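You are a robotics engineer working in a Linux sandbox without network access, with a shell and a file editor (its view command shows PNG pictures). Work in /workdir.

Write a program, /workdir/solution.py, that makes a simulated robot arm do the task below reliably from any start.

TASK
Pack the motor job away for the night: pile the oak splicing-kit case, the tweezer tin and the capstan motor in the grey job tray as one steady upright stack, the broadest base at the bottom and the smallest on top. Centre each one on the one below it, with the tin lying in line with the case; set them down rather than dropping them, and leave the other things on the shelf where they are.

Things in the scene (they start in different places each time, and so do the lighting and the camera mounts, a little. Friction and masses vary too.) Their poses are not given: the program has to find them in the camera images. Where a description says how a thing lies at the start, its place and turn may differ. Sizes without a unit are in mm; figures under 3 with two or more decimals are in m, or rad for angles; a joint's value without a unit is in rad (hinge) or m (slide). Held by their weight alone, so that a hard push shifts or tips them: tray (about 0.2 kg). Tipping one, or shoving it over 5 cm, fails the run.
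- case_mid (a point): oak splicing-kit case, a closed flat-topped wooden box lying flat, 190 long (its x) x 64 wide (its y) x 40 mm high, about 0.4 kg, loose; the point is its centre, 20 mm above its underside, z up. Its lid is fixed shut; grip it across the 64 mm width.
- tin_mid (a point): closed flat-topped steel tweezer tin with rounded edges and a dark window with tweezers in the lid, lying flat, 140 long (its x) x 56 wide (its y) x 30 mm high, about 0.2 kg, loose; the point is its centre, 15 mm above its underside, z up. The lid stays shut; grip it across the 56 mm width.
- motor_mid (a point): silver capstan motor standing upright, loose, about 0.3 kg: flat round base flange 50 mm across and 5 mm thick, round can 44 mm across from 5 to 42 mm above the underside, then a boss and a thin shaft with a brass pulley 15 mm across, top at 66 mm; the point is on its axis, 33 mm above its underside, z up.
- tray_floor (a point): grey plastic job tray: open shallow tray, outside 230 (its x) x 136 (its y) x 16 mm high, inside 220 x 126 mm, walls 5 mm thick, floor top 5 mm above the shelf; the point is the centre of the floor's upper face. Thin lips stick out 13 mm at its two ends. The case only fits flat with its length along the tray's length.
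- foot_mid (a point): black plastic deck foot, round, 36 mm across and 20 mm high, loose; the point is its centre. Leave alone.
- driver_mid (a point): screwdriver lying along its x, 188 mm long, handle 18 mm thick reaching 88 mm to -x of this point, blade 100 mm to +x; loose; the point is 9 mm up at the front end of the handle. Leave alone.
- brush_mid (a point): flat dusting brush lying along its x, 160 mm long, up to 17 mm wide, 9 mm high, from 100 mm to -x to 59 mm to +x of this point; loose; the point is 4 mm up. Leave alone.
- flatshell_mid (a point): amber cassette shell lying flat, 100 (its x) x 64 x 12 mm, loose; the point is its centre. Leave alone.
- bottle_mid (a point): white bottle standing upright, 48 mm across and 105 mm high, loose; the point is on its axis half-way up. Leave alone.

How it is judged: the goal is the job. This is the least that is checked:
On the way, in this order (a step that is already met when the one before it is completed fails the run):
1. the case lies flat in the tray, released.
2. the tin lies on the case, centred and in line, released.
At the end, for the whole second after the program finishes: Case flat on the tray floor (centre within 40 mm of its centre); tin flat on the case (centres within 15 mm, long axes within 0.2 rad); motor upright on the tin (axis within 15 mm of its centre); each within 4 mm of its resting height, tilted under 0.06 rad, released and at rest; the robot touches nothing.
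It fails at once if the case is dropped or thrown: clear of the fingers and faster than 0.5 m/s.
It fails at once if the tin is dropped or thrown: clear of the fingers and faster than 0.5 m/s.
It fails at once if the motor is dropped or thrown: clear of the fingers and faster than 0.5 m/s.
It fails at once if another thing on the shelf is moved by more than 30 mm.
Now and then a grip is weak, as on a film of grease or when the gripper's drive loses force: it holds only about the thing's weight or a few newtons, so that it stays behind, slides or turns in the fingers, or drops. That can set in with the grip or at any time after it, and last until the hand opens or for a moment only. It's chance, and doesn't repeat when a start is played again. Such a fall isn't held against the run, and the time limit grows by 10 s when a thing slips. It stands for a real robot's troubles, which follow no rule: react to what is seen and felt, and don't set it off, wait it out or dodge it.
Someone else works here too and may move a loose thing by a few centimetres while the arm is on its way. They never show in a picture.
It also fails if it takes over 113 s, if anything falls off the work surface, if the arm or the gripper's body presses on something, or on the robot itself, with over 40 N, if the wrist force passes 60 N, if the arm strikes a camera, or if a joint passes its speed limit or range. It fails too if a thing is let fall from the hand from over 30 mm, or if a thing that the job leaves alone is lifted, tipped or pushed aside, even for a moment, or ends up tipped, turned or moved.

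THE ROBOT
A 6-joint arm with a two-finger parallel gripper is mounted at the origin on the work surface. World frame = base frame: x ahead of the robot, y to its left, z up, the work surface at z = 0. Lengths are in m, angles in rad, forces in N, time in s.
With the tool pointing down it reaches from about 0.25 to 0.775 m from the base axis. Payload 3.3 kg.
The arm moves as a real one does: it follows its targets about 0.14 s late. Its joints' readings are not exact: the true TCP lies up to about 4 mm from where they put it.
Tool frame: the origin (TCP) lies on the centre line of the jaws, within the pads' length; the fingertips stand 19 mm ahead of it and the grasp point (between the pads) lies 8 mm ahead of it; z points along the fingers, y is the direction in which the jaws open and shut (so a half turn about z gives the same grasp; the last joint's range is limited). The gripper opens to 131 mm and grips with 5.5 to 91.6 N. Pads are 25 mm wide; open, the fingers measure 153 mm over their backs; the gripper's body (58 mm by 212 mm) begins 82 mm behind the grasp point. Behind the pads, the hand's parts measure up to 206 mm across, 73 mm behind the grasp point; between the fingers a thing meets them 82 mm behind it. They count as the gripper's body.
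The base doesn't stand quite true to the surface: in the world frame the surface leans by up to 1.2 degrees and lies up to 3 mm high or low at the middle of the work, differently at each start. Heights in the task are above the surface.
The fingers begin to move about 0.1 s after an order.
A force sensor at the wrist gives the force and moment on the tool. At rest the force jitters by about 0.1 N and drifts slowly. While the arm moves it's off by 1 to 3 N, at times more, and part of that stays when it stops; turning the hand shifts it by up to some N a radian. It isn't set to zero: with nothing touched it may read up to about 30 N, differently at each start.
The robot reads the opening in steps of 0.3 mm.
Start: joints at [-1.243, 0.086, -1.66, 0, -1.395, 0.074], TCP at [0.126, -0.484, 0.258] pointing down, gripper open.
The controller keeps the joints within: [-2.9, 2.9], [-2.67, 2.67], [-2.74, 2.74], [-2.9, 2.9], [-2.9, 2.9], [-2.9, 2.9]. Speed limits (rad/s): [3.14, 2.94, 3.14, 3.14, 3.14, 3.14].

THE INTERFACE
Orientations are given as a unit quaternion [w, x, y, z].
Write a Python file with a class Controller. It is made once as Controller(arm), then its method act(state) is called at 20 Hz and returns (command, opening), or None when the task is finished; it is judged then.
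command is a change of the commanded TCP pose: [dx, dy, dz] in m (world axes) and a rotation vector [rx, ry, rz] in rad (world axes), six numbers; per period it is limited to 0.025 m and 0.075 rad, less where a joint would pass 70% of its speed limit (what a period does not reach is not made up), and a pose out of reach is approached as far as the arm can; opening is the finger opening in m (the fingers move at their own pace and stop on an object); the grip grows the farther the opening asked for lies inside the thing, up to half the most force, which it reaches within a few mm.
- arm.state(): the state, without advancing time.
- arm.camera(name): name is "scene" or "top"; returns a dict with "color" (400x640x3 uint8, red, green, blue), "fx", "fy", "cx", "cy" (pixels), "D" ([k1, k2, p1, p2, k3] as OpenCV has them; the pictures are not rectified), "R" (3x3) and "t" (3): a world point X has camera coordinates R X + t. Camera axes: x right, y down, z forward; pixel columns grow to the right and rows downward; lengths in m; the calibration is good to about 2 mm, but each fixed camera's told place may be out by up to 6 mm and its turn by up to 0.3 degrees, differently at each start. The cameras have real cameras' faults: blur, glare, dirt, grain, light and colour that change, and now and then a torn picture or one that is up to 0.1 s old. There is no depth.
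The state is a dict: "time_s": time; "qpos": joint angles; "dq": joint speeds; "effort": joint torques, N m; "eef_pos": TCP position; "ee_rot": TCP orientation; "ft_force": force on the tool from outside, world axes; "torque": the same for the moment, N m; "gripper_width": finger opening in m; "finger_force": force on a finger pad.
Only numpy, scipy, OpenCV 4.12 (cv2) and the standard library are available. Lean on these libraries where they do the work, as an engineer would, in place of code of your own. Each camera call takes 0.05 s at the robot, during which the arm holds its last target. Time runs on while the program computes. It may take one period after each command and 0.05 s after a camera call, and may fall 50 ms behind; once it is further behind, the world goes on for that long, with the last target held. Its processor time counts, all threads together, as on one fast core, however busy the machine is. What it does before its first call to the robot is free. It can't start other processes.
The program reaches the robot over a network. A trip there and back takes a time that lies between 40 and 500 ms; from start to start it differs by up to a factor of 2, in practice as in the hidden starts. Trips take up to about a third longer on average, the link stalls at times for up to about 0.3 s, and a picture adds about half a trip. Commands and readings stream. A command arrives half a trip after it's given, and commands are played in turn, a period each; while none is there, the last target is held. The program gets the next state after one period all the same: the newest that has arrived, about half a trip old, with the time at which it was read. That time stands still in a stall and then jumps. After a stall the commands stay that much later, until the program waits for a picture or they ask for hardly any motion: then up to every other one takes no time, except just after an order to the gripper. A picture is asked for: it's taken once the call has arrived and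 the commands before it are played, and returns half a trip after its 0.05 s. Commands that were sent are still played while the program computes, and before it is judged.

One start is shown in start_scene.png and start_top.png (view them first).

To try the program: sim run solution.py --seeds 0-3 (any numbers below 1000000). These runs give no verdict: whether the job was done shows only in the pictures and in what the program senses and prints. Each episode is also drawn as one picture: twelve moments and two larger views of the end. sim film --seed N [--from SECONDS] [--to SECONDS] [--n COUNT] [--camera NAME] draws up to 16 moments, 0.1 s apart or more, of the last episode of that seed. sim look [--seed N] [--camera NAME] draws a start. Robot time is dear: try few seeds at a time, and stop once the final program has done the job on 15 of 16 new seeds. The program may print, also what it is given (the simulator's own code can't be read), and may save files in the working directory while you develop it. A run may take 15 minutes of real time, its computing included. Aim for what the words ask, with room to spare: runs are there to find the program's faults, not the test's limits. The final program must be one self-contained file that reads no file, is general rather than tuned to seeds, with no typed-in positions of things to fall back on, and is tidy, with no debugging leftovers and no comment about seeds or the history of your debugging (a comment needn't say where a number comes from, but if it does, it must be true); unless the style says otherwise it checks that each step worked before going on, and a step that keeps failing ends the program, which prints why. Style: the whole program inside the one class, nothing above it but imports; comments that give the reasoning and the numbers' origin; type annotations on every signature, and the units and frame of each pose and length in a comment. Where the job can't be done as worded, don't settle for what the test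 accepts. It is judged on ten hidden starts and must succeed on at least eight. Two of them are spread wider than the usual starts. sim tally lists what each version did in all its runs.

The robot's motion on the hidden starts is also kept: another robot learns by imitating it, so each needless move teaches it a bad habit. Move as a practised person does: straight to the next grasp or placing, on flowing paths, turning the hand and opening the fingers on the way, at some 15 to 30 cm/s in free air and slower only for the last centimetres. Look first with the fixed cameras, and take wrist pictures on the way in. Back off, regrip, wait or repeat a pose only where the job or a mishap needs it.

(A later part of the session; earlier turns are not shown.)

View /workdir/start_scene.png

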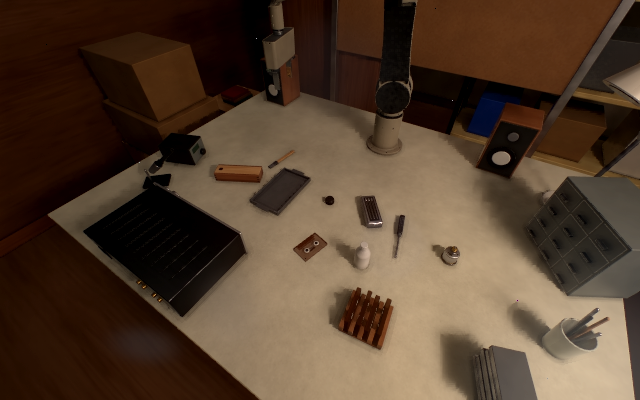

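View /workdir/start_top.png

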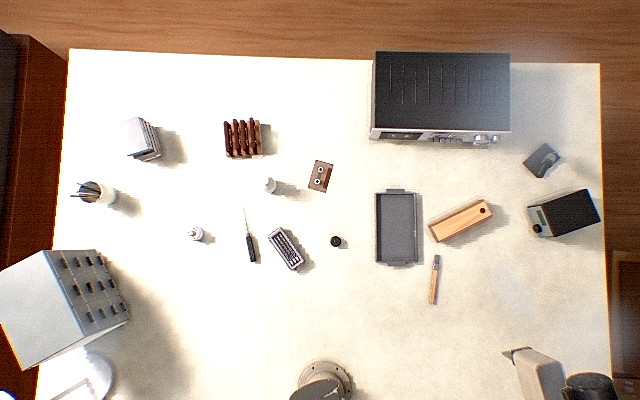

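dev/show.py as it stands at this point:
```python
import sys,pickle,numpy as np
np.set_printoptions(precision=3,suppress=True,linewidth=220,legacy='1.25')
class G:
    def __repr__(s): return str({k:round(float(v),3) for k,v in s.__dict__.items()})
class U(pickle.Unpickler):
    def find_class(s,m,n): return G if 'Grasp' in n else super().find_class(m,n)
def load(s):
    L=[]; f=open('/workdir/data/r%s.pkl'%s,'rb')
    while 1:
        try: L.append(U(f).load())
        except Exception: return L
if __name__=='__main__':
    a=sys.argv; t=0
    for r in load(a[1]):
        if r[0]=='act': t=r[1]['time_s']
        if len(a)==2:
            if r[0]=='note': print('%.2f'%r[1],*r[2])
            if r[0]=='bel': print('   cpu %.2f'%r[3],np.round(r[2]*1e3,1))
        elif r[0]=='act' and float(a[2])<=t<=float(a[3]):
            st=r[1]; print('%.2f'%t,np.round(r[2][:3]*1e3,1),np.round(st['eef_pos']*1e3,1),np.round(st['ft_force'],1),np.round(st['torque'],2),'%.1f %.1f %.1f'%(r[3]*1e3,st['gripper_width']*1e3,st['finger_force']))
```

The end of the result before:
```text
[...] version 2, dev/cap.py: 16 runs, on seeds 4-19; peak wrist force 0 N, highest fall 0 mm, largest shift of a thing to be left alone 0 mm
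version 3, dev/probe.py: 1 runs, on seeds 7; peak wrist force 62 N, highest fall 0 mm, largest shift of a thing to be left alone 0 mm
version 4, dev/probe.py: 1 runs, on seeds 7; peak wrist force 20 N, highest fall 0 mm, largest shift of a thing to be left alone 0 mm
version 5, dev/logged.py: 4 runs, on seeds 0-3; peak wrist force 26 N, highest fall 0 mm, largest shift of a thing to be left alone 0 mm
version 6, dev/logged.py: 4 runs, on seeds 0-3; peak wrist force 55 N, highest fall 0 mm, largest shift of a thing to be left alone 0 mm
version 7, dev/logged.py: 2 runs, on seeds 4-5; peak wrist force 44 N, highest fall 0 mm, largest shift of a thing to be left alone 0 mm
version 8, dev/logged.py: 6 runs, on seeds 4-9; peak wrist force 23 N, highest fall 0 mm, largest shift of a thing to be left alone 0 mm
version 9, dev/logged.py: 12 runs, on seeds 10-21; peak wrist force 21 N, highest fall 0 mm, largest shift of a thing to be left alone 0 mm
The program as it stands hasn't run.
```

```bash
cd /workdir && cat -n solution.py | sed -n '648,712p;898,1010p'
```

```bash
cd /workdir && export OPENBLAS_NUM_THREADS=1; python3 dev/show.py 16; for s in $(seq 4 21); do python3 dev/show.py $s | grep -B3 -e ' slip ' | grep -e sight -e slip | tr '\n' '|' | cut -c1-600; echo; done
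```

```text
   648	                    for _, pose in rough), key=lambda peak: peak[0])
   649	
   650	    def _check(self, views: Sequence[View], target: str | None = None) -> Motion:
   651	        """Brings all poses up to date, and makes sure of the target and of what was last set down."""
   652	        self._calibrate(views)
   653	        vital = [name for name in self.STACK if name in self.unchecked or name == target]
   654	        self._follow(views, skip=vital)
   655	        for name in vital:
   656	            old, landed = self.poses[name], self.unchecked.pop(name, None)
   657	            # Somebody may have moved a thing by a few cm; what was just set down is sought nearby.
   658	            reach = 0.03 if old[2] > 0 else 0.07
   659	            _, pose = self._scan(views, name, [old], (reach, reach), [old[3]], 1)[0]
   660	            seen = [self._sight(view, name, pose, 2) for view in views]
   661	            # Against the busy stack a thing matches less well than on the bare shelf.
   662	            if self._likeness(seen) > (0.3 if old[2] > 0 else 0.47) and seen[-1].share > 0.2:
   663	                self._record(name, seen, old[2])
   664	                if landed is not None and np.hypot(*(self.poses[name] - old)[:2]) < self.CENTRED:
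   665	                    self._tie_to_jaws(self.site_of[name], landed)
   666	            else:
   667	                yield from self._search(name)
   668	        self._adjust()
   669	
   670	    def _tie_to_jaws(self, site: int, tcp: np.ndarray) -> None:
   671	        """A thing set down at a TCP pose (base frame) lies midway between the jaws, to about 0.8 mm."""
   672	        across = np.array([-np.sin(tcp[5]), np.cos(tcp[5])])
   673	        self.ties.append(lambda errors, places: across @ (places[site] - self._hand(tcp, errors)[:2]) / 0.0008)
   674	
   675	    def _follow(self, views: Sequence[View], skip: Sequence[str] = ()) -> None:
   676	        """Moves the pose of any thing that clearly shows better a few cm from where it was."""
   677	        for name in self.THINGS:
   678	            if name not in self.poses or name in skip or name == self.held:
   679	                continue
   680	            if any(self.SUPPORT[above] == name != "tray" and self._sits(above, 0.03, np.pi) for above in self.STACK):
   681	                continue  # too little of it shows
   682	            old = self.poses[name]
   683	            evidence, pose = self._scan(views, name, [old], (0.06, 0.06), [old[3]], 1)[0]
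   684	            if evidence > (0.27 if name == "bottle" else 0.35) and np.hypot(*(pose - old)[:2]) > 0.008:
   685	                if evidence > self._scan(views, name, [old], (0.003, 0.003), [old[3]], 1)[0][0] + 0.12:
   686	                    print(f"The {name} has been moved.")
   687	                    self._record(name, [self._sight(view, name, pose, 2) for view in views], old[2])
   688	
   689	    def _search(self, name: str) -> Motion:
   690	        """Finds a thing that is not where it was expected: first nearby, then everywhere."""
   691	        last = self.poses.pop(name)
   692	        self.site_of.pop(name, None)
   693	        for attempt in range(3):
   694	            views = self._look(self.TOP, self.SCENE)
   695	            options = [self._seek(views, name, *(self._tiles(2, 4) if attempt else ([last * [1, 1, 0, 0]], (0.15, 0.15))))]
   696	            # It may also have come to rest on the tray or on a layer of the stack.
   697	            for support in ("tray", *self.STACK[:self.STACK.index(name)]):
   698	                options.append(self._seek(views, name, [self.poses[support] + [0, 0, self.SEAT[support], 0]], (0.09, 0.09)))
   699	            _, pose = max(options, key=lambda option: option[0])
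   700	            seen = [self._sight(view, name, pose, 2) for view in views]
   701	            if self._likeness(seen) > (0.35 if pose[2] > 0 else 0.45) and max(sighting.share for sighting in seen) > 0.5:
   702	                self._record(name, seen, pose[2])
   703	                self._follow(views, skip=[name])
   704	                self._adjust()
   705	                return
   706	            if attempt == 0:
   707	                # Up and back towards the base, where the arm hides the least from both cameras.
   708	                hand = self._hand(self.sent)
   709	                self.poses[name] = last
   710	                yield from self._travel(np.r_[0.3 * hand[:2] / np.hypot(*hand[:2]), 0.2, hand[3]])
   711	                del self.poses[name]
   712	        raise self.Stop(f"the {name} is nowhere to be seen the right way up")
   898	        return cv2.dilate(mask, np.ones((3, 3), np.uint8)).astype(np.float32)
   899	
   900	    def _visible(self, view: View, others: Iterable[str]) -> np.ndarray:
   901	        """A mask of the picture without the named things."""
   902	        outlines = [outline for other in others for outline in self._outlines(view.camera, other, self.poses[other])]
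   903	        return 1 - self._silhouette(outlines, view.edges[1].shape[1:])
   904	
   905	    def _outlines(self, camera: int, name: str, pose: np.ndarray) -> list[np.ndarray]:
   906	        """The corners (px) of each prism of a model at pose (shelf frame)."""
   907	        prisms = self.prisms[name]
   908	        pixels = self._project(camera, self._transform(np.vstack(prisms), pose))
   909	        return np.split(pixels, np.cumsum([len(prism) for prism in prisms[:-1]], dtype=int))
   910	
   911	    @staticmethod
   912	    def _prism(part: Sequence[float]) -> np.ndarray:
   913	        """A part's corners (m, the thing's own frame): the lower rim, then the upper one."""
   914	        x, y, length, width, radius, bottom, top = part[:7]
   915	        rim = [(x + side_x * (length / 2 - radius) + radius * np.cos(angle),
   916	                y + side_y * (width / 2 - radius) + radius * np.sin(angle))
   917	               for quarter, (side_x, side_y) in enumerate(((1, 1), (-1, 1), (-1, -1), (1, -1)))
   918	               for angle in np.pi / 2 * (quarter + np.linspace(0, 1, 5 if radius else 1))]
   919	        return np.array([(*point, z) for z in (bottom, top) for point in rim]) / 1000
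   920	
   921	    @staticmethod
   922	    def _edges(picture: np.ndarray, blur: float, noise: float | None = None) -> np.ndarray:
   923	        """Six edge layers of a grey-and-warmth picture: four signed slopes, two of direction alone.
   924	
   925	        Dividing by the local contrast makes them independent of exposure and glare. Slopes below
   926	        noise (levels per px; by default from the picture's middle, mostly bare shelf) stay faint.
   927	        """
   928	        picture = cv2.GaussianBlur(picture, (0, 0), blur)
   929	        grey_x, warm_x = cv2.split(cv2.Scharr(picture, -1, 1, 0, scale=1 / 32))
   930	        grey_y, warm_y = cv2.split(cv2.Scharr(picture, -1, 0, 1, scale=1 / 32))
   931	        xx, yy, xy = grey_x ** 2 + warm_x ** 2, grey_y ** 2 + warm_y ** 2, grey_x * grey_y + warm_x * warm_y
   932	        power = xx + yy
   933	        if noise is None:
   934	            noise = max(2.0, 2 * float(np.median(power[130:300:3, 180:480:3])) ** 0.5)
   935	        gain = 1 / np.sqrt(cv2.GaussianBlur(power, (0, 0), 2.0) + noise ** 2)
   936	        unsigned = 0.7 * gain / np.sqrt(power + 1e-6)
   937	        return np.stack([grey_x * gain, grey_y * gain, warm_x * gain, warm_y * gain, (xx - yy) * unsigned, 2 * xy * unsigned])
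   938	
   939	    # ---------------------------------------------------------------------------- cameras
   940	
   941	    def _look(self, *cameras: int) -> list[View]:
   942	        """Takes pictures, and notes where the robot stands in them."""
   943	        shots = [self.arm.camera(self.CAMERA_NAMES[camera]) for camera in cameras]
   944	        self.state = self.arm.state()
   945	        views = []
   946	        for camera, shot in zip(cameras, shots):
   947	            self.told[camera] = {"K": np.array([[shot["fx"], 0, shot["cx"]], [0, shot["fy"], shot["cy"]], [0, 0, 1]]),
   948	                                 **{key: np.array(shot[key], float) for key in ("D", "R", "t")}}
   949	            self.mounts[camera] = self._mount(camera, self.errors)
   950	            picture = cv2.transform(shot["color"].astype(np.float32), np.array([[1 / 3, 1 / 3, 1 / 3], [0.6, 0, -0.6]]))
   951	            views.append(self.View(camera, {1: self._edges(picture, 0.6), 2: self._edges(cv2.pyrDown(picture), 0.3, 4.0)}))
   952	        # What a command did not reach is not made up, so go on from where the arm came to rest.
   953	        if np.abs(self.state["dq"]).max() < 0.01 and np.abs((self._measured() - self.sent) * [1, 1, 1, 0.2, 0.2, 0.2]).max() > 0.004:
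   954	            self.sent = self._measured()
   955	        self._pose_robot()
   956	        return views
   957	
   958	    def _pose_robot(self) -> None:
   959	        """Puts the robot's models where the last state has them (shelf frame)."""
   960	        hand, half = self._hand(self._measured()), 500 * self.state["gripper_width"]  # half the opening, mm
   961	        self.prisms["fingers"] = [self._prism(part) for side in (-1, 1) for part in (
   962	            (0, side * (half + 5.5), 25, 11, 0, 0, 84), (0, side * (half + 14), 40, 48, 0, 84, 103))]
   963	        self.height["fingers"] = 0.103
   964	        self.poses.update(hand=hand, fingers=hand, arm=np.r_[hand[:3], self.state["qpos"][0]])
   965	
   966	    def _mount(self, camera: int, errors: np.ndarray) -> tuple[np.ndarray, np.ndarray]:
   967	        """Rotation and shift (m) from the shelf frame to a camera's frame."""
   968	        told, own = self.told[camera], errors[6 * camera:6 * camera + 6]
   969	        turn, shift = self._shelf(errors)
   970	        fix = cv2.Rodrigues(own[:3])[0]
   971	        return fix @ told["R"] @ turn, fix @ (told["R"] @ shift + told["t"]) + own[3:]
   972	
   973	    def _eye(self, camera: int) -> np.ndarray:
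   974	        """A camera's place (m, shelf frame)."""
   975	        turn, shift = self.mounts[camera]
   976	        return -turn.T @ shift
   977	
   978	    def _project(self, camera: int, points: np.ndarray, errors: np.ndarray | None = None) -> np.ndarray:
   979	        """Pixels of points (m, shelf frame), by the present estimate of the errors or by others."""
   980	        turn, shift = self.mounts[camera] if errors is None else self._mount(camera, errors)
   981	        return cv2.projectPoints(points.reshape(-1, 3), turn, shift, self.told[camera]["K"], self.told[camera]["D"])[0][:, 0]
   982	
   983	    def _unproject(self, camera: int, pixel: np.ndarray, z: float) -> np.ndarray:
   984	        """The point (m, shelf frame) at height z that shows at a pixel."""
   985	        told, eye = self.told[camera], self._eye(camera)
   986	        ray = np.r_[cv2.undistortPoints(pixel[None, None], told["K"], told["D"]).ravel(), 1] @ self.mounts[camera][0]
   987	        return eye + ray * (z - eye[2]) / ray[2]
```

```text
0.51 new tray [(0.43, 1.0), (0.79, 1.0)] [457.9, -100.5, 0.0]
0.51 new case [(0.68, 1.0), (0.79, 1.0)] [493.3, -343.0, 0.0]
0.51 new shell [(0.63, 1.0), (0.69, 1.0)] [706.9, 26.0, 0.0]
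0.51 new brush [(0.71, 1.0), (0.82, 1.0)] [662.5, -289.8, 0.0]
0.51 new driver [(0.76, 1.0), (0.82, 1.0)] [530.1, 234.7, 0.0]
0.51 new tin [(0.66, 1.0), (0.76, 1.0)] [424.9, 398.5, 0.0]
0.51 new foot [(0.79, 1.0), (0.8, 1.0)] [510.2, 0.9, 0.0]
0.51 new motor [(0.66, 1.0), (0.67, 1.0)] [546.0, 136.5, 0.0]
0.51 new bottle [(0.4, 1.0), (0.38, 1.0)] [695.9, 206.3, 0.0]
   cpu 2.08 [-0.3  2.3 -0.2  2.7  0.7 -0.9 -2.   1.2  0.1  1.7  4.1  0.9 -3.3  0.3 -1. ]
4.80 sight hand 0 0.09 0.05 [22.2, 10.8]
4.80 sight hand 1 0.65 0.72 [0.0, -1.2]
4.80 rec case [(0.65, 0.33), (0.74, 0.9)] [18.6, -4.8, -1.2]
4.80 grasp case {'offset': -0.0, 'height': 0.015, 'yaw': -1.2, 'turn': 1.177, 'opening': 0.084, 'room': 0.01} 0
   cpu 0.82 [-0.1  2.5 -0.2  3.1  0.6 -1.  -1.8  0.8 -0.1  1.2  4.   0.7 -4.   1.  -1.1]
8.82 sight hand 1 0.68 0.88 [-3.2, -3.6]
8.82 sight case 1 0.67 0.53 [-6.2, -7.6]
8.82 slip [-6.9, 0.2] 1.0
   cpu 0.25 [-0.5  3.  -0.3  3.7  1.1 -1.3 -1.6  1.  -0.6  0.7  2.6  1.6 -4.4  1.  -1.7]
10.68 contact True 0.6 grip 10.801432728767395
13.82 sight hand 1 0.53 0.9 [4.1, 3.0]
13.82 rec case [(0.75, 1.0)] [4.3, -3.1, 7.8]
13.82 rec tin [(0.73, 0.76)] [0.0, 0.0, 0.4]
13.82 grasp tin {'offset': -0.0, 'height': 0.012, 'yaw': 1.139, 'turn': -1.155, 'opening': 0.082, 'room': 0.013} 0
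   cpu 0.20 [-0.5  3.1  0.   3.8  1.1 -2.8 -1.   0.7  1.2  0.7  4.1 -0.2 -2.1  2.3  0.1]
18.20 sight hand 1 0.68 0.89 [3.2, 1.8]
18.20 sight tin 1 0.68 0.55 [-1.9, -0.5]
18.20 slip [0.0, 0.0] 0.0
   cpu 0.13 [-0.4  3.1  0.1  3.8  0.9 -2.3 -1.2  0.6  1.   0.6  4.7  0.1 -2.6  2.1  0.7]
19.46 contact True 2.6 grip 10.898036062717438
21.68 sight hand 1 0.67 0.91 [2.3, 1.0]
21.68 rec tin [(0.74, 0.87)] [-2.4, -1.2, -25.0]
21.68 rec motor [(0.65, 1.0)] [0.0, 0.0, 0.0]
21.68 grasp motor {'offset': -0.0, 'height': 0.015, 'yaw': 0.246, 'turn': 0.0, 'opening': 0.07, 'room': 0.013} 0
   cpu 0.19 [-0.2  3.2  1.4  3.5  0.7 -2.9 -0.8  0.7  0.5  0.3  5.8  0.1 -5.9  2.2  1.1]
25.47 sight hand 1 0.68 0.9 [0.6, 1.0]
25.47 sight motor 1 0.46 0.47 [-0.0, -0.3]
25.47 slip [0.0, 0.0] 0.0
   cpu 0.13 [-0.2  3.2  1.3  3.5  0.7 -2.6 -0.9  0.7  0.4  0.4  5.9  0.3 -6.   2.2  1.3]
26.84 contact True 0.9 grip 15.288999080657959
28.41 sight hand 1 0.58 0.9 [2.4, 1.1]
28.41 rec motor [(0.66, 1.0)] [-0.4, -0.9, 0.0]
   cpu 0.18 [-0.2  3.2  1.3  3.5  0.7 -2.5 -0.9  0.6  0.3  0.4  5.9  0.6 -6.4  3.1  1.5]
28.41 END {'case': [5.4, -1.3], 'tin': [-2.0, -0.6], 'motor': [-0.2, -0.4]}
9.09 sight hand 1 0.64 0.92 [0.0, -1.5]|9.09 sight case 1 0.48 0.55 [0.5, 0.4]|9.09 slip [0.0, 0.0] 0.0|19.22 sight hand 1 0.63 0.92 [0.2, -1.4]|19.22 sight tin 1 0.45 0.59 [-5.7, 0.1]|19.22 slip [0.0, 0.0] 0.0|27.18 sight hand 1 0.62 0.92 [-1.4, -0.5]|27.18 sight motor 1 0.56 0.71 [2.6, 2.9]|27.18 slip [0.0, 0.0] 0.0|

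10.43 sight hand 1 0.63 0.73 [-3.4, -5.9]|10.43 sight case 1 0.67 0.62 [-4.7, -0.8]|10.43 slip [0.0, 0.0] 0.0|21.30 sight hand 1 0.62 0.76 [-0.5, -0.6]|21.30 sight tin 1 0.62 0.59 [0.5, -1.6]|21.30 slip [0.0, 0.0] 0.0|29.27 sight hand 1 0.58 0.87 [1.1, 1.4]|29.27 sight motor 1 0.55 0.42 [-0.5, 0.6]|29.27 slip [0.0, 0.0] 0.0|

9.47 sight hand 1 0.49 0.88 [-0.9, -1.7]|9.47 sight case 1 0.49 0.51 [-2.1, -2.2]|9.47 slip [0.0, 0.0] 0.0|17.82 sight hand 1 0.5 0.88 [-2.5, -1.9]|17.82 sight tin 1 0.47 0.52 [2.3, -2.9]|17.82 slip [0.0, 0.0] 0.0|26.68 sight hand 1 0.51 0.89 [1.3, 0.8]|26.68 sight motor 1 0.43 0.41 [-5.6, -0.7]|26.68 slip [0.0, 0.0] 0.0|

10.18 sight hand 1 0.58 0.85 [-3.3, -1.4]|10.18 sight case 1 0.52 0.58 [-1.9, -1.6]|10.18 slip [0.0, 0.0] 0.0|19.76 sight hand 1 0.58 0.86 [-0.2, 0.9]|19.76 sight tin 1 0.55 0.55 [-5.9, -1.4]|19.76 slip [0.0, 0.0] 0.0|28.31 sight hand 1 0.63 0.88 [1.0, 0.1]|28.31 sight motor 1 0.49 0.61 [0.3, -0.7]|28.31 slip [0.0, 0.0] 0.0|

9.32 sight hand 1 0.55 0.88 [-2.2, -1.7]|9.32 sight case 1 0.57 0.56 [0.6, 1.1]|9.32 slip [0.0, 0.0] 0.0|15.53 sight hand 1 0.56 0.88 [-3.6, -2.3]|15.53 sight tin 1 0.6 0.59 [-0.2, -1.3]|15.53 slip [0.0, 0.0] 0.0|24.48 sight hand 1 0.5 0.89 [-4.5, -2.4]|24.48 sight motor 1 0.63 0.42 [-5.7, -2.4]|24.48 slip [0.0, 0.0] 0.0|

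9.99 sight hand 1 0.65 0.92 [0.2, -3.1]|9.99 sight case 1 0.58 0.56 [-1.0, 0.6]|9.99 slip [0.0, 0.0] 0.0|21.43 sight hand 1 0.63 0.92 [-0.1, -2.1]|21.43 sight tin 1 0.58 0.68 [-0.4, -0.8]|21.43 slip [0.0, 0.0] 0.0|31.68 sight hand 1 0.61 0.92 [0.3, -1.9]|31.68 sight motor 1 0.42 0.76 [3.3, 0.6]|31.68 slip [0.0, 0.0] 0.0|

10.01 sight hand 1 0.61 0.92 [2.4, 2.5]|10.01 sight case 1 0.52 0.54 [-0.1, 2.0]|10.01 slip [0.0, 0.0] 0.0|18.62 sight hand 1 0.59 0.91 [-0.7, 0.2]|18.62 sight tin 1 0.53 0.57 [-1.9, 2.7]|18.62 slip [0.0, 0.0] 0.0|27.51 sight hand 1 0.63 0.92 [-1.0, -1.0]|27.51 sight motor 1 0.47 0.66 [1.6, 2.7]|27.51 slip [0.0, 0.0] 0.0|

11.77 sight hand 1 0.52 0.73 [-1.1, -1.3]|11.77 sight case 1 0.6 0.59 [-2.7, 0.1]|11.77 slip [0.0, 0.0] 0.0|19.58 sight hand 1 0.58 0.78 [-0.9, -1.2]|19.58 sight tin 1 0.61 0.51 [-2.4, -0.2]|19.58 slip [0.0, 0.0] 0.0|26.75 sight hand 1 0.71 0.85 [0.1, 0.0]|26.75 sight motor 1 0.44 0.59 [0.9, 1.6]|26.75 slip [0.0, 0.0] 0.0|

11.85 sight hand 1 0.63 0.87 [-1.2, -0.4]|11.85 sight case 1 0.67 0.51 [-2.1, -2.6]|11.85 slip [0.0, 0.0] 0.0|18.87 sight hand 1 0.67 0.88 [-0.6, -0.5]|18.87 sight tin 1 0.67 0.48 [-1.0, -3.8]|18.87 slip [0.0, 0.0] 0.0|27.68 sight hand 1 0.69 0.88 [1.2, 1.4]|27.68 sight motor 1 0.51 0.58 [0.7, 0.5]|27.68 slip [0.0, 0.0] 0.0|

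11.15 sight hand 1 0.67 0.93 [3.7, -0.4]|11.15 sight case 1 0.63 0.56 [0.1, 0.2]|11.15 slip [0.0, 0.0] 0.0|20.77 sight hand 1 0.64 0.92 [-0.2, -1.0]|20.77 sight tin 1 0.61 0.65 [-3.2, -0.9]|20.77 slip [0.0, 0.0] 0.0|32.41 sight hand 1 0.62 0.93 [-0.3, -0.8]|32.41 sight motor 1 0.51 0.71 [3.5, 0.8]|32.41 slip [0.0, 0.0] 0.0|

8.26 sight hand 1 0.63 0.89 [-2.0, -0.8]|8.26 sight case 1 0.6 0.51 [-2.2, -3.4]|8.26 slip [0.0, 0.0] 0.0|16.35 sight hand 1 0.64 0.9 [0.1, -0.3]|16.35 sight tin 1 0.59 0.52 [-2.7, -0.8]|16.35 slip [0.0, 0.0] 0.0|25.71 sight hand 1 0.63 0.91 [0.3, -0.3]|25.71 sight motor 1 0.54 0.65 [1.9, -0.0]|25.71 slip [0.0, 0.0] 0.0|

17.69 sight hand 1 0.71 0.9 [-3.8, -0.6]|17.69 sight case 1 0.69 0.52 [-0.9, -0.7]|17.69 slip [0.0, 0.0] 0.0|25.64 sight hand 1 0.68 0.9 [0.3, -0.5]|25.64 sight tin 1 0.57 0.53 [-1.6, -0.6]|25.64 slip [0.0, 0.0] 0.0|35.27 sight hand 1 0.67 0.91 [-1.3, -1.6]|35.27 sight motor 1 0.5 0.65 [2.8, 0.5]|35.27 slip [0.0, 0.0] 0.0|

8.82 sight hand 1 0.68 0.88 [-3.2, -3.6]|8.82 sight case 1 0.67 0.53 [-6.2, -7.6]|8.82 slip [-6.9, 0.2] 1.0|18.20 sight hand 1 0.68 0.89 [3.2, 1.8]|18.20 sight tin 1 0.68 0.55 [-1.9, -0.5]|18.20 slip [0.0, 0.0] 0.0|25.47 sight hand 1 0.68 0.9 [0.6, 1.0]|25.47 sight motor 1 0.46 0.47 [-0.0, -0.3]|25.47 slip [0.0, 0.0] 0.0|

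9.43 sight hand 1 0.51 0.75 [-3.3, -2.5]|9.43 sight case 1 0.57 0.6 [-3.6, -2.3]|9.43 slip [0.0, 0.0] 0.0|20.56 sight hand 1 0.5 0.79 [-1.1, -0.8]|20.56 sight tin 1 0.52 0.58 [-6.7, -2.3]|20.56 slip [0.0, 0.0] 0.0|30.48 sight hand 1 0.47 0.87 [-1.0, -0.5]|30.48 sight motor 1 0.59 0.39 [-2.3, -0.8]|30.48 slip [0.0, 0.0] 0.0|

10.86 sight hand 1 0.64 0.93 [5.0, -0.6]|10.86 sight case 1 0.64 0.57 [-1.3, 2.7]|10.86 slip [0.0, 0.0] 0.0|20.23 sight hand 1 0.61 0.93 [2.3, -1.7]|20.23 sight tin 1 0.57 0.7 [-0.8, 0.6]|20.23 slip [0.0, 0.0] 0.0|28.30 sight hand 1 0.58 0.93 [0.6, -0.8]|28.30 sight motor 1 0.47 0.71 [1.5, 0.5]|28.30 slip [0.0, 0.0] 0.0|

10.88 sight hand 1 0.65 0.92 [0.3, 0.5]|10.88 sight case 1 0.51 0.53 [-2.1, -0.5]|10.88 slip [0.0, 0.0] 0.0|21.53 sight hand 1 0.64 0.92 [-0.5, -0.4]|21.53 sight tin 1 0.42 0.63 [-1.0, 0.9]|21.53 slip [0.0, 0.0] 0.0|29.05 sight hand 1 0.61 0.93 [1.1, -0.1]|29.05 sight motor 1 0.52 0.67 [-0.4, 1.7]|29.05 slip [0.0, 0.0] 0.0|

11.53 sight hand 1 0.56 0.74 [-6.2, -3.4]|11.53 sight case 1 0.55 0.6 [-5.9, -4.5]|11.53 slip [0.0, 0.0] 0.0|19.86 sight hand 1 0.52 0.76 [-4.5, -2.7]|19.86 sight tin 1 0.6 0.57 [-2.3, -2.5]|19.86 slip [0.0, 0.0] 0.0|31.03 sight hand 1 0.42 0.86 [-3.0, -2.2]|31.03 sight motor 1 0.63 0.32 [-1.6, 1.0]|31.03 slip [0.0, 0.0] 0.0|

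9.50 sight hand 1 0.59 0.82 [-1.9, -2.5]|9.50 sight case 1 0.49 0.54 [-1.4, -4.9]|9.50 slip [0.0, 0.0] 0.0|16.90 sight hand 1 0.63 0.86 [0.2, 0.4]|16.90 sight tin 1 0.59 0.53 [-0.4, -0.2]|16.90 slip [0.0, 0.0] 0.0|26.14 sight hand 1 0.66 0.87 [-0.8, -0.2]|26.14 sight motor 1 0.59 0.38 [-2.2, 3.5]|26.14 slip [0.0, 0.0] 0.0|
```

```bash
cd /workdir && export OPENBLAS_NUM_THREADS=1; python3 dev/show.py 16 8.0 9.3; python3 dev/show.py 15 | head -30; python3 dev/show.py 15 5.5 8.5
```

```text
8.11 [ 453.2 -104.5   63.2] [ 471.2 -180.7   85. ] [ 5.3 -1.5 -1.4] [-0.04 -0.12  0.07] 63.0 63.7 35.7
8.16 [ 453.1 -104.1   60.8] [ 468.3 -168.2   85.2] [ 4.5 -0.  -0.8] [ 0.01 -0.12  0.07] 63.0 63.7 35.6
8.22 [ 453.1 -104.    59.6] [ 465.1 -155.6   85.4] [4.5 2.4 0.5] [ 0.33 -0.05  0.08] 63.0 63.7 35.6
8.26 [ 453.1 -104.    59.4] [ 463.5 -149.5   85.6] [ 3.6 -0.5 -0.4] [ 0.01 -0.03  0.06] 63.0 63.7 35.7
8.32 [ 453.1 -104.    59.4] [ 462.3 -141.4   85.4] [ 3.9 -0.4  0.7] [-0.18 -0.14  0.06] 63.0 63.7 35.7
8.38 [ 453.1 -104.    59.4] [ 460.7 -131.8   83.9] [5.2 0.2 2. ] [-0.04 -0.17  0.07] 63.0 63.7 35.7
8.43 [ 453.1 -104.    59.4] [ 458.5 -122.2   81.1] [ 3.7  1.6 -0. ] [ 0.09 -0.11  0.09] 63.0 63.7 35.7
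8.47 [ 453.3 -104.    59.3] [ 456.9 -116.4   78.2] [ 3.4  2.6 -1.3] [ 0.12 -0.09  0.08] 63.7 63.7 35.7
9.03 [ 453.9 -103.9   58.8] [ 453.5 -105.    60.5] [5.  1.  0.1] [-0.04 -0.15  0.08] 63.7 63.7 35.7
9.07 [ 455.3 -103.8   57.6] [ 453.4 -104.9   60.4] [ 5.1  1.1 -0.2] [-0.04 -0.13  0.08] 63.7 63.7 35.7
9.12 [ 457.1 -103.5   55.6] [ 453.4 -104.7   60.3] [ 5.   1.2 -0.1] [-0.03 -0.15  0.09] 63.7 63.7 35.7
9.18 [ 459.  -103.3   52.8] [ 453.3 -104.5   60.2] [ 4.8  0.9 -0. ] [-0.03 -0.12  0.09] 63.7 63.7 35.7
9.21 [ 460.3 -103.1   49.4] [ 453.3 -104.5   60.1] [4.9 0.8 0. ] [-0.04 -0.14  0.08] 63.7 63.7 35.7
9.26 [ 461.  -103.    46.3] [ 453.3 -104.4   59.9] [4.8 0.7 0. ] [-0.02 -0.15  0.08] 63.7 64.0 14.0
0.77 new tray [(0.58, 1.0), (0.71, 1.0)] [498.5, 98.7, 0.0]
0.77 new case [(0.63, 1.0), (0.68, 1.0)] [567.1, 392.8, 0.0]
0.77 new shell [(0.63, 1.0), (0.66, 1.0)] [695.2, 42.6, 0.0]
0.77 new brush [(0.71, 1.0), (0.8, 1.0)] [453.8, -191.5, 0.0]
0.77 new driver [(0.79, 1.0), (0.82, 1.0)] [461.0, 249.3, 0.0]
0.77 new tin [(0.67, 1.0), (0.75, 1.0)] [546.0, -113.8, 0.0]
0.77 new foot [(0.72, 1.0), (0.74, 1.0)] [521.6, -1.7, 0.0]
0.77 new motor [(0.59, 1.0), (0.75, 1.0)] [568.7, -366.7, 0.0]
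0.77 new bottle [(0.4, 1.0), (0.45, 1.0)] [686.8, 179.2, 0.0]
   cpu 1.77 [ 0.3 -0.5 -0.7 -0.5 -0.2 -2.6 -2.   0.3  0.4 -0.5  2.4  3.7 10.  -9.2 -0.6]
7.08 sight hand 0 0.47 0.7 [2.3, 0.9]
7.08 sight hand 1 0.57 0.9 [-3.1, -0.7]
7.08 rec case [(0.51, 0.5), (0.66, 0.7)] [0.0, 0.0, -0.5]
7.08 grasp case {'offset': -0.0, 'height': 0.015, 'yaw': -1.161, 'turn': 1.09, 'opening': 0.084, 'room': 0.01} 0
   cpu 0.83 [ 0.1 -0.5 -0.4 -0.4 -0.4 -3.2 -2.3  0.3 -0.3 -0.4  1.1  3.9  8.8 -8.4 -1.8]
10.76 SEARCH case
11.78 new case [(0.18, 0.03), (0.7, 1.0)] [564.1, 389.9, 0.0]
   cpu 0.54 [ 0.1 -0.5 -0.4 -0.4 -0.4 -3.2 -2.3  0.3 -0.3 -0.4  1.1  3.9  8.8 -8.4 -1.8]
13.79 sight hand 1 0.57 0.91 [0.1, -1.2]
13.79 rec case [(0.66, 0.7)] [0.0, 0.0, 0.1]
13.79 grasp case {'offset': -0.0, 'height': 0.015, 'yaw': -1.152, 'turn': 1.082, 'opening': 0.084, 'room': 0.01} 0
   cpu 0.26 [ 0.2 -0.2 -0.4 -0.2 -0.4 -3.2 -2.2  0.2 -0.3 -0.8  0.9  4.2  8.7 -8.4 -1.9]
17.69 sight hand 1 0.71 0.9 [-3.8, -0.6]
17.69 sight case 1 0.69 0.52 [-0.9, -0.7]
17.69 slip [0.0, 0.0] 0.0
   cpu 0.12 [-0.3 -0.1 -0.1 -0.   0.1 -3.7 -1.1  0.5  1.  -0.6  0.3  4.2 10.7 -8.  -2.9]
19.76 contact True -0.5 grip 10.062377750873566
22.03 sight hand 1 0.68 0.82 [-2.9, -2.5]
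22.03 rec case [(0.73, 1.0)] [2.1, 0.2, 5.5]
22.03 rec tin [(0.74, 0.79)] [0.0, 0.0, 0.0]
5.56 [533.1 326.6  97.7] [471.3 207.8 122.4] [-0.8 -1.   1.5] [-0.09 -0.05 -0.04] 84.0 84.0 0.0
5.61 [539.3 338.9  95.2] [477.1 219.  120.4] [-1.1 -2.5 -0.4] [-0.08 -0.04 -0.04] 84.0 84.0 0.0
5.63 [545.4 351.   92.8] [480.2 224.9 119.4] [-1.6 -0.2  0.5] [-0.09 -0.06 -0.05] 84.0 84.0 0.0
5.68 [551.1 362.4  90.4] [486.8 237.2 117.4] [-2.6 -2.2  2.1] [-0.06 -0.08 -0.05] 84.0 84.0 0.0
5.75 [556.1 372.3  88.2] [496.1 254.  114.3] [-2.4 -1.5  1.8] [-0.05 -0.1  -0.07] 84.0 84.0 0.0
5.81 [560.  380.1  86.3] [503.7 268.7 111.5] [-1.7 -1.7  3. ] [-0.04 -0.09 -0.07] 84.0 84.0 0.0
5.84 [562.8 385.5  84.9] [507.8 276.8 109.9] [-2.9 -2.7  0.4] [-0.03 -0.06 -0.06] 84.0 84.0 0.0
5.89 [564.3 388.6  83.9] [513.9 289.1 107.5] [-1.4 -0.6  2.1] [-0.05 -0.06 -0.04] 84.0 84.0 0.0
5.96 [565.  390.   83.4] [522.2 305.6 104.3] [-0.8 -0.6  0.4] [-0.06 -0.08 -0.04] 84.0 84.0 0.0
6.00 [565.2 390.4  83.1] [527.4 315.8 102.3] [-3.1  1.   1.3] [-0.06 -0.09 -0.05] 84.0 84.0 0.0
6.03 [565.2 390.4  83.1] [531.5 324.1 100.8] [-1.6  1.   2.9] [-0.05 -0.06 -0.05] 84.0 84.0 0.0
6.10 [565.2 390.4  83.1] [539.7 340.4  97.6] [-2.  -0.3  1.5] [-0.02 -0.08 -0.05] 84.0 84.0 0.0
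6.15 [565.2 390.4  83.1] [545.7 352.2  95.2] [-0.6 -0.6  3. ] [-0.01 -0.1  -0.04] 84.0 84.0 0.0
6.21 [565.2 390.4  83.1] [552.1 364.8  92.4] [-1.1  0.3  3.2] [ 0.03 -0.12 -0.03] 84.0 84.0 0.0
6.26 [565.2 390.4  83. ] [556.6 373.9  90. ] [0.5 0.2 3.7] [ 0.08 -0.14 -0.04] 84.0 84.0 0.0
7.53 [565.3 390.5  82.4] [565.2 390.2  83.5] [-1.3 -1.   2.8] [-0.04 -0.08 -0.04] 84.0 84.0 0.0
7.58 [565.3 390.6  81.1] [565.2 390.2  83.5] [-1.3 -1.1  2.6] [-0.04 -0.08 -0.06] 84.0 84.0 0.0
7.63 [565.4 390.7  78.6] [565.2 390.2  83.5] [-1.3 -1.1  2.8] [-0.04 -0.08 -0.05] 84.0 84.0 0.0
7.68 [565.5 390.8  74.9] [565.2 390.2  83.5] [-1.3 -1.1  2.8] [-0.03 -0.09 -0.06] 84.0 84.0 0.0
7.71 [565.6 390.9  70.2] [565.3 390.2  83.5] [-1.2 -1.1  2.7] [-0.04 -0.08 -0.06] 84.0 84.0 0.0
7.76 [565.7 391.   64.7] [565.3 390.2  83.5] [-1.2 -1.1  2.7] [-0.04 -0.08 -0.04] 84.0 84.0 0.0
7.83 [565.8 391.1  58.8] [565.2 390.2  83.5] [-1.3 -1.1  2.8] [-0.04 -0.08 -0.05] 84.0 84.0 0.0
7.88 [565.9 391.2  53. ] [565.2 390.2  83.4] [-1.  -1.2  2.8] [-0.03 -0.09 -0.04] 84.0 84.0 0.0
7.93 [565.9 391.2  47.7] [565.2 390.1  83. ] [-1.4 -1.3  2.6] [-0.04 -0.08 -0.05] 84.0 84.0 0.0
7.97 [565.9 391.3  43.3] [565.1 390.1  82.6] [-1.7 -0.8  2.4] [-0.03 -0.08 -0.05] 84.0 84.0 0.0
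8.02 [566.  391.3  40.1] [564.8 389.9  81.5] [-1.7 -0.5  2.9] [-0.03 -0.1  -0.06] 84.0 84.0 0.0
8.07 [566.  391.3  38. ] [565.  390.   79.8] [-2.  -0.8  3.8] [-0.07 -0.05 -0.04] 84.0 84.0 0.0
8.12 [566.  391.3  36.9] [566.2 390.9  76.7] [-2.1 -0.1  2.4] [-0.05 -0.1  -0.05] 84.0 84.0 0.0
8.18 [566.  391.3  36.4] [566.9 391.5  73.9] [-1.4 -0.4  4.3] [-0.03 -0.11 -0.04] 84.0 84.0 0.0
8.22 [566.  391.3  36.4] [567.2 391.9  70.2] [-1.1 -0.8  3.6] [-0.03 -0.1  -0.04] 84.0 84.0 0.0
8.28 [566.  391.3  36.4] [567.1 392.   65.2] [-1.6 -1.3  3. ] [-0.03 -0.1  -0.06] 54.0 84.0 0.0
8.32 [566.  391.3  36.4] [566.8 391.8  59.4] [-2.8 -0.4  2.1] [-0.03 -0.09 -0.05] 54.0 84.0 0.0
8.38 [566.  391.3  36.4] [566.2 391.4  52.3] [-2.1 -1.3  1.6] [-0.04 -0.07 -0.04] 54.0 84.0 0.0
8.43 [566.  391.3  36.4] [565.8 391.   46.8] [-2.2 -1.4  1.8] [-0.03 -0.08 -0.05] 54.0 84.0 0.0
8.48 [566.  391.3  36.4] [565.5 390.8  42.5] [-1.1 -1.7  1.8] [-0.04 -0.07 -0.04] 54.0 84.0 0.0
```

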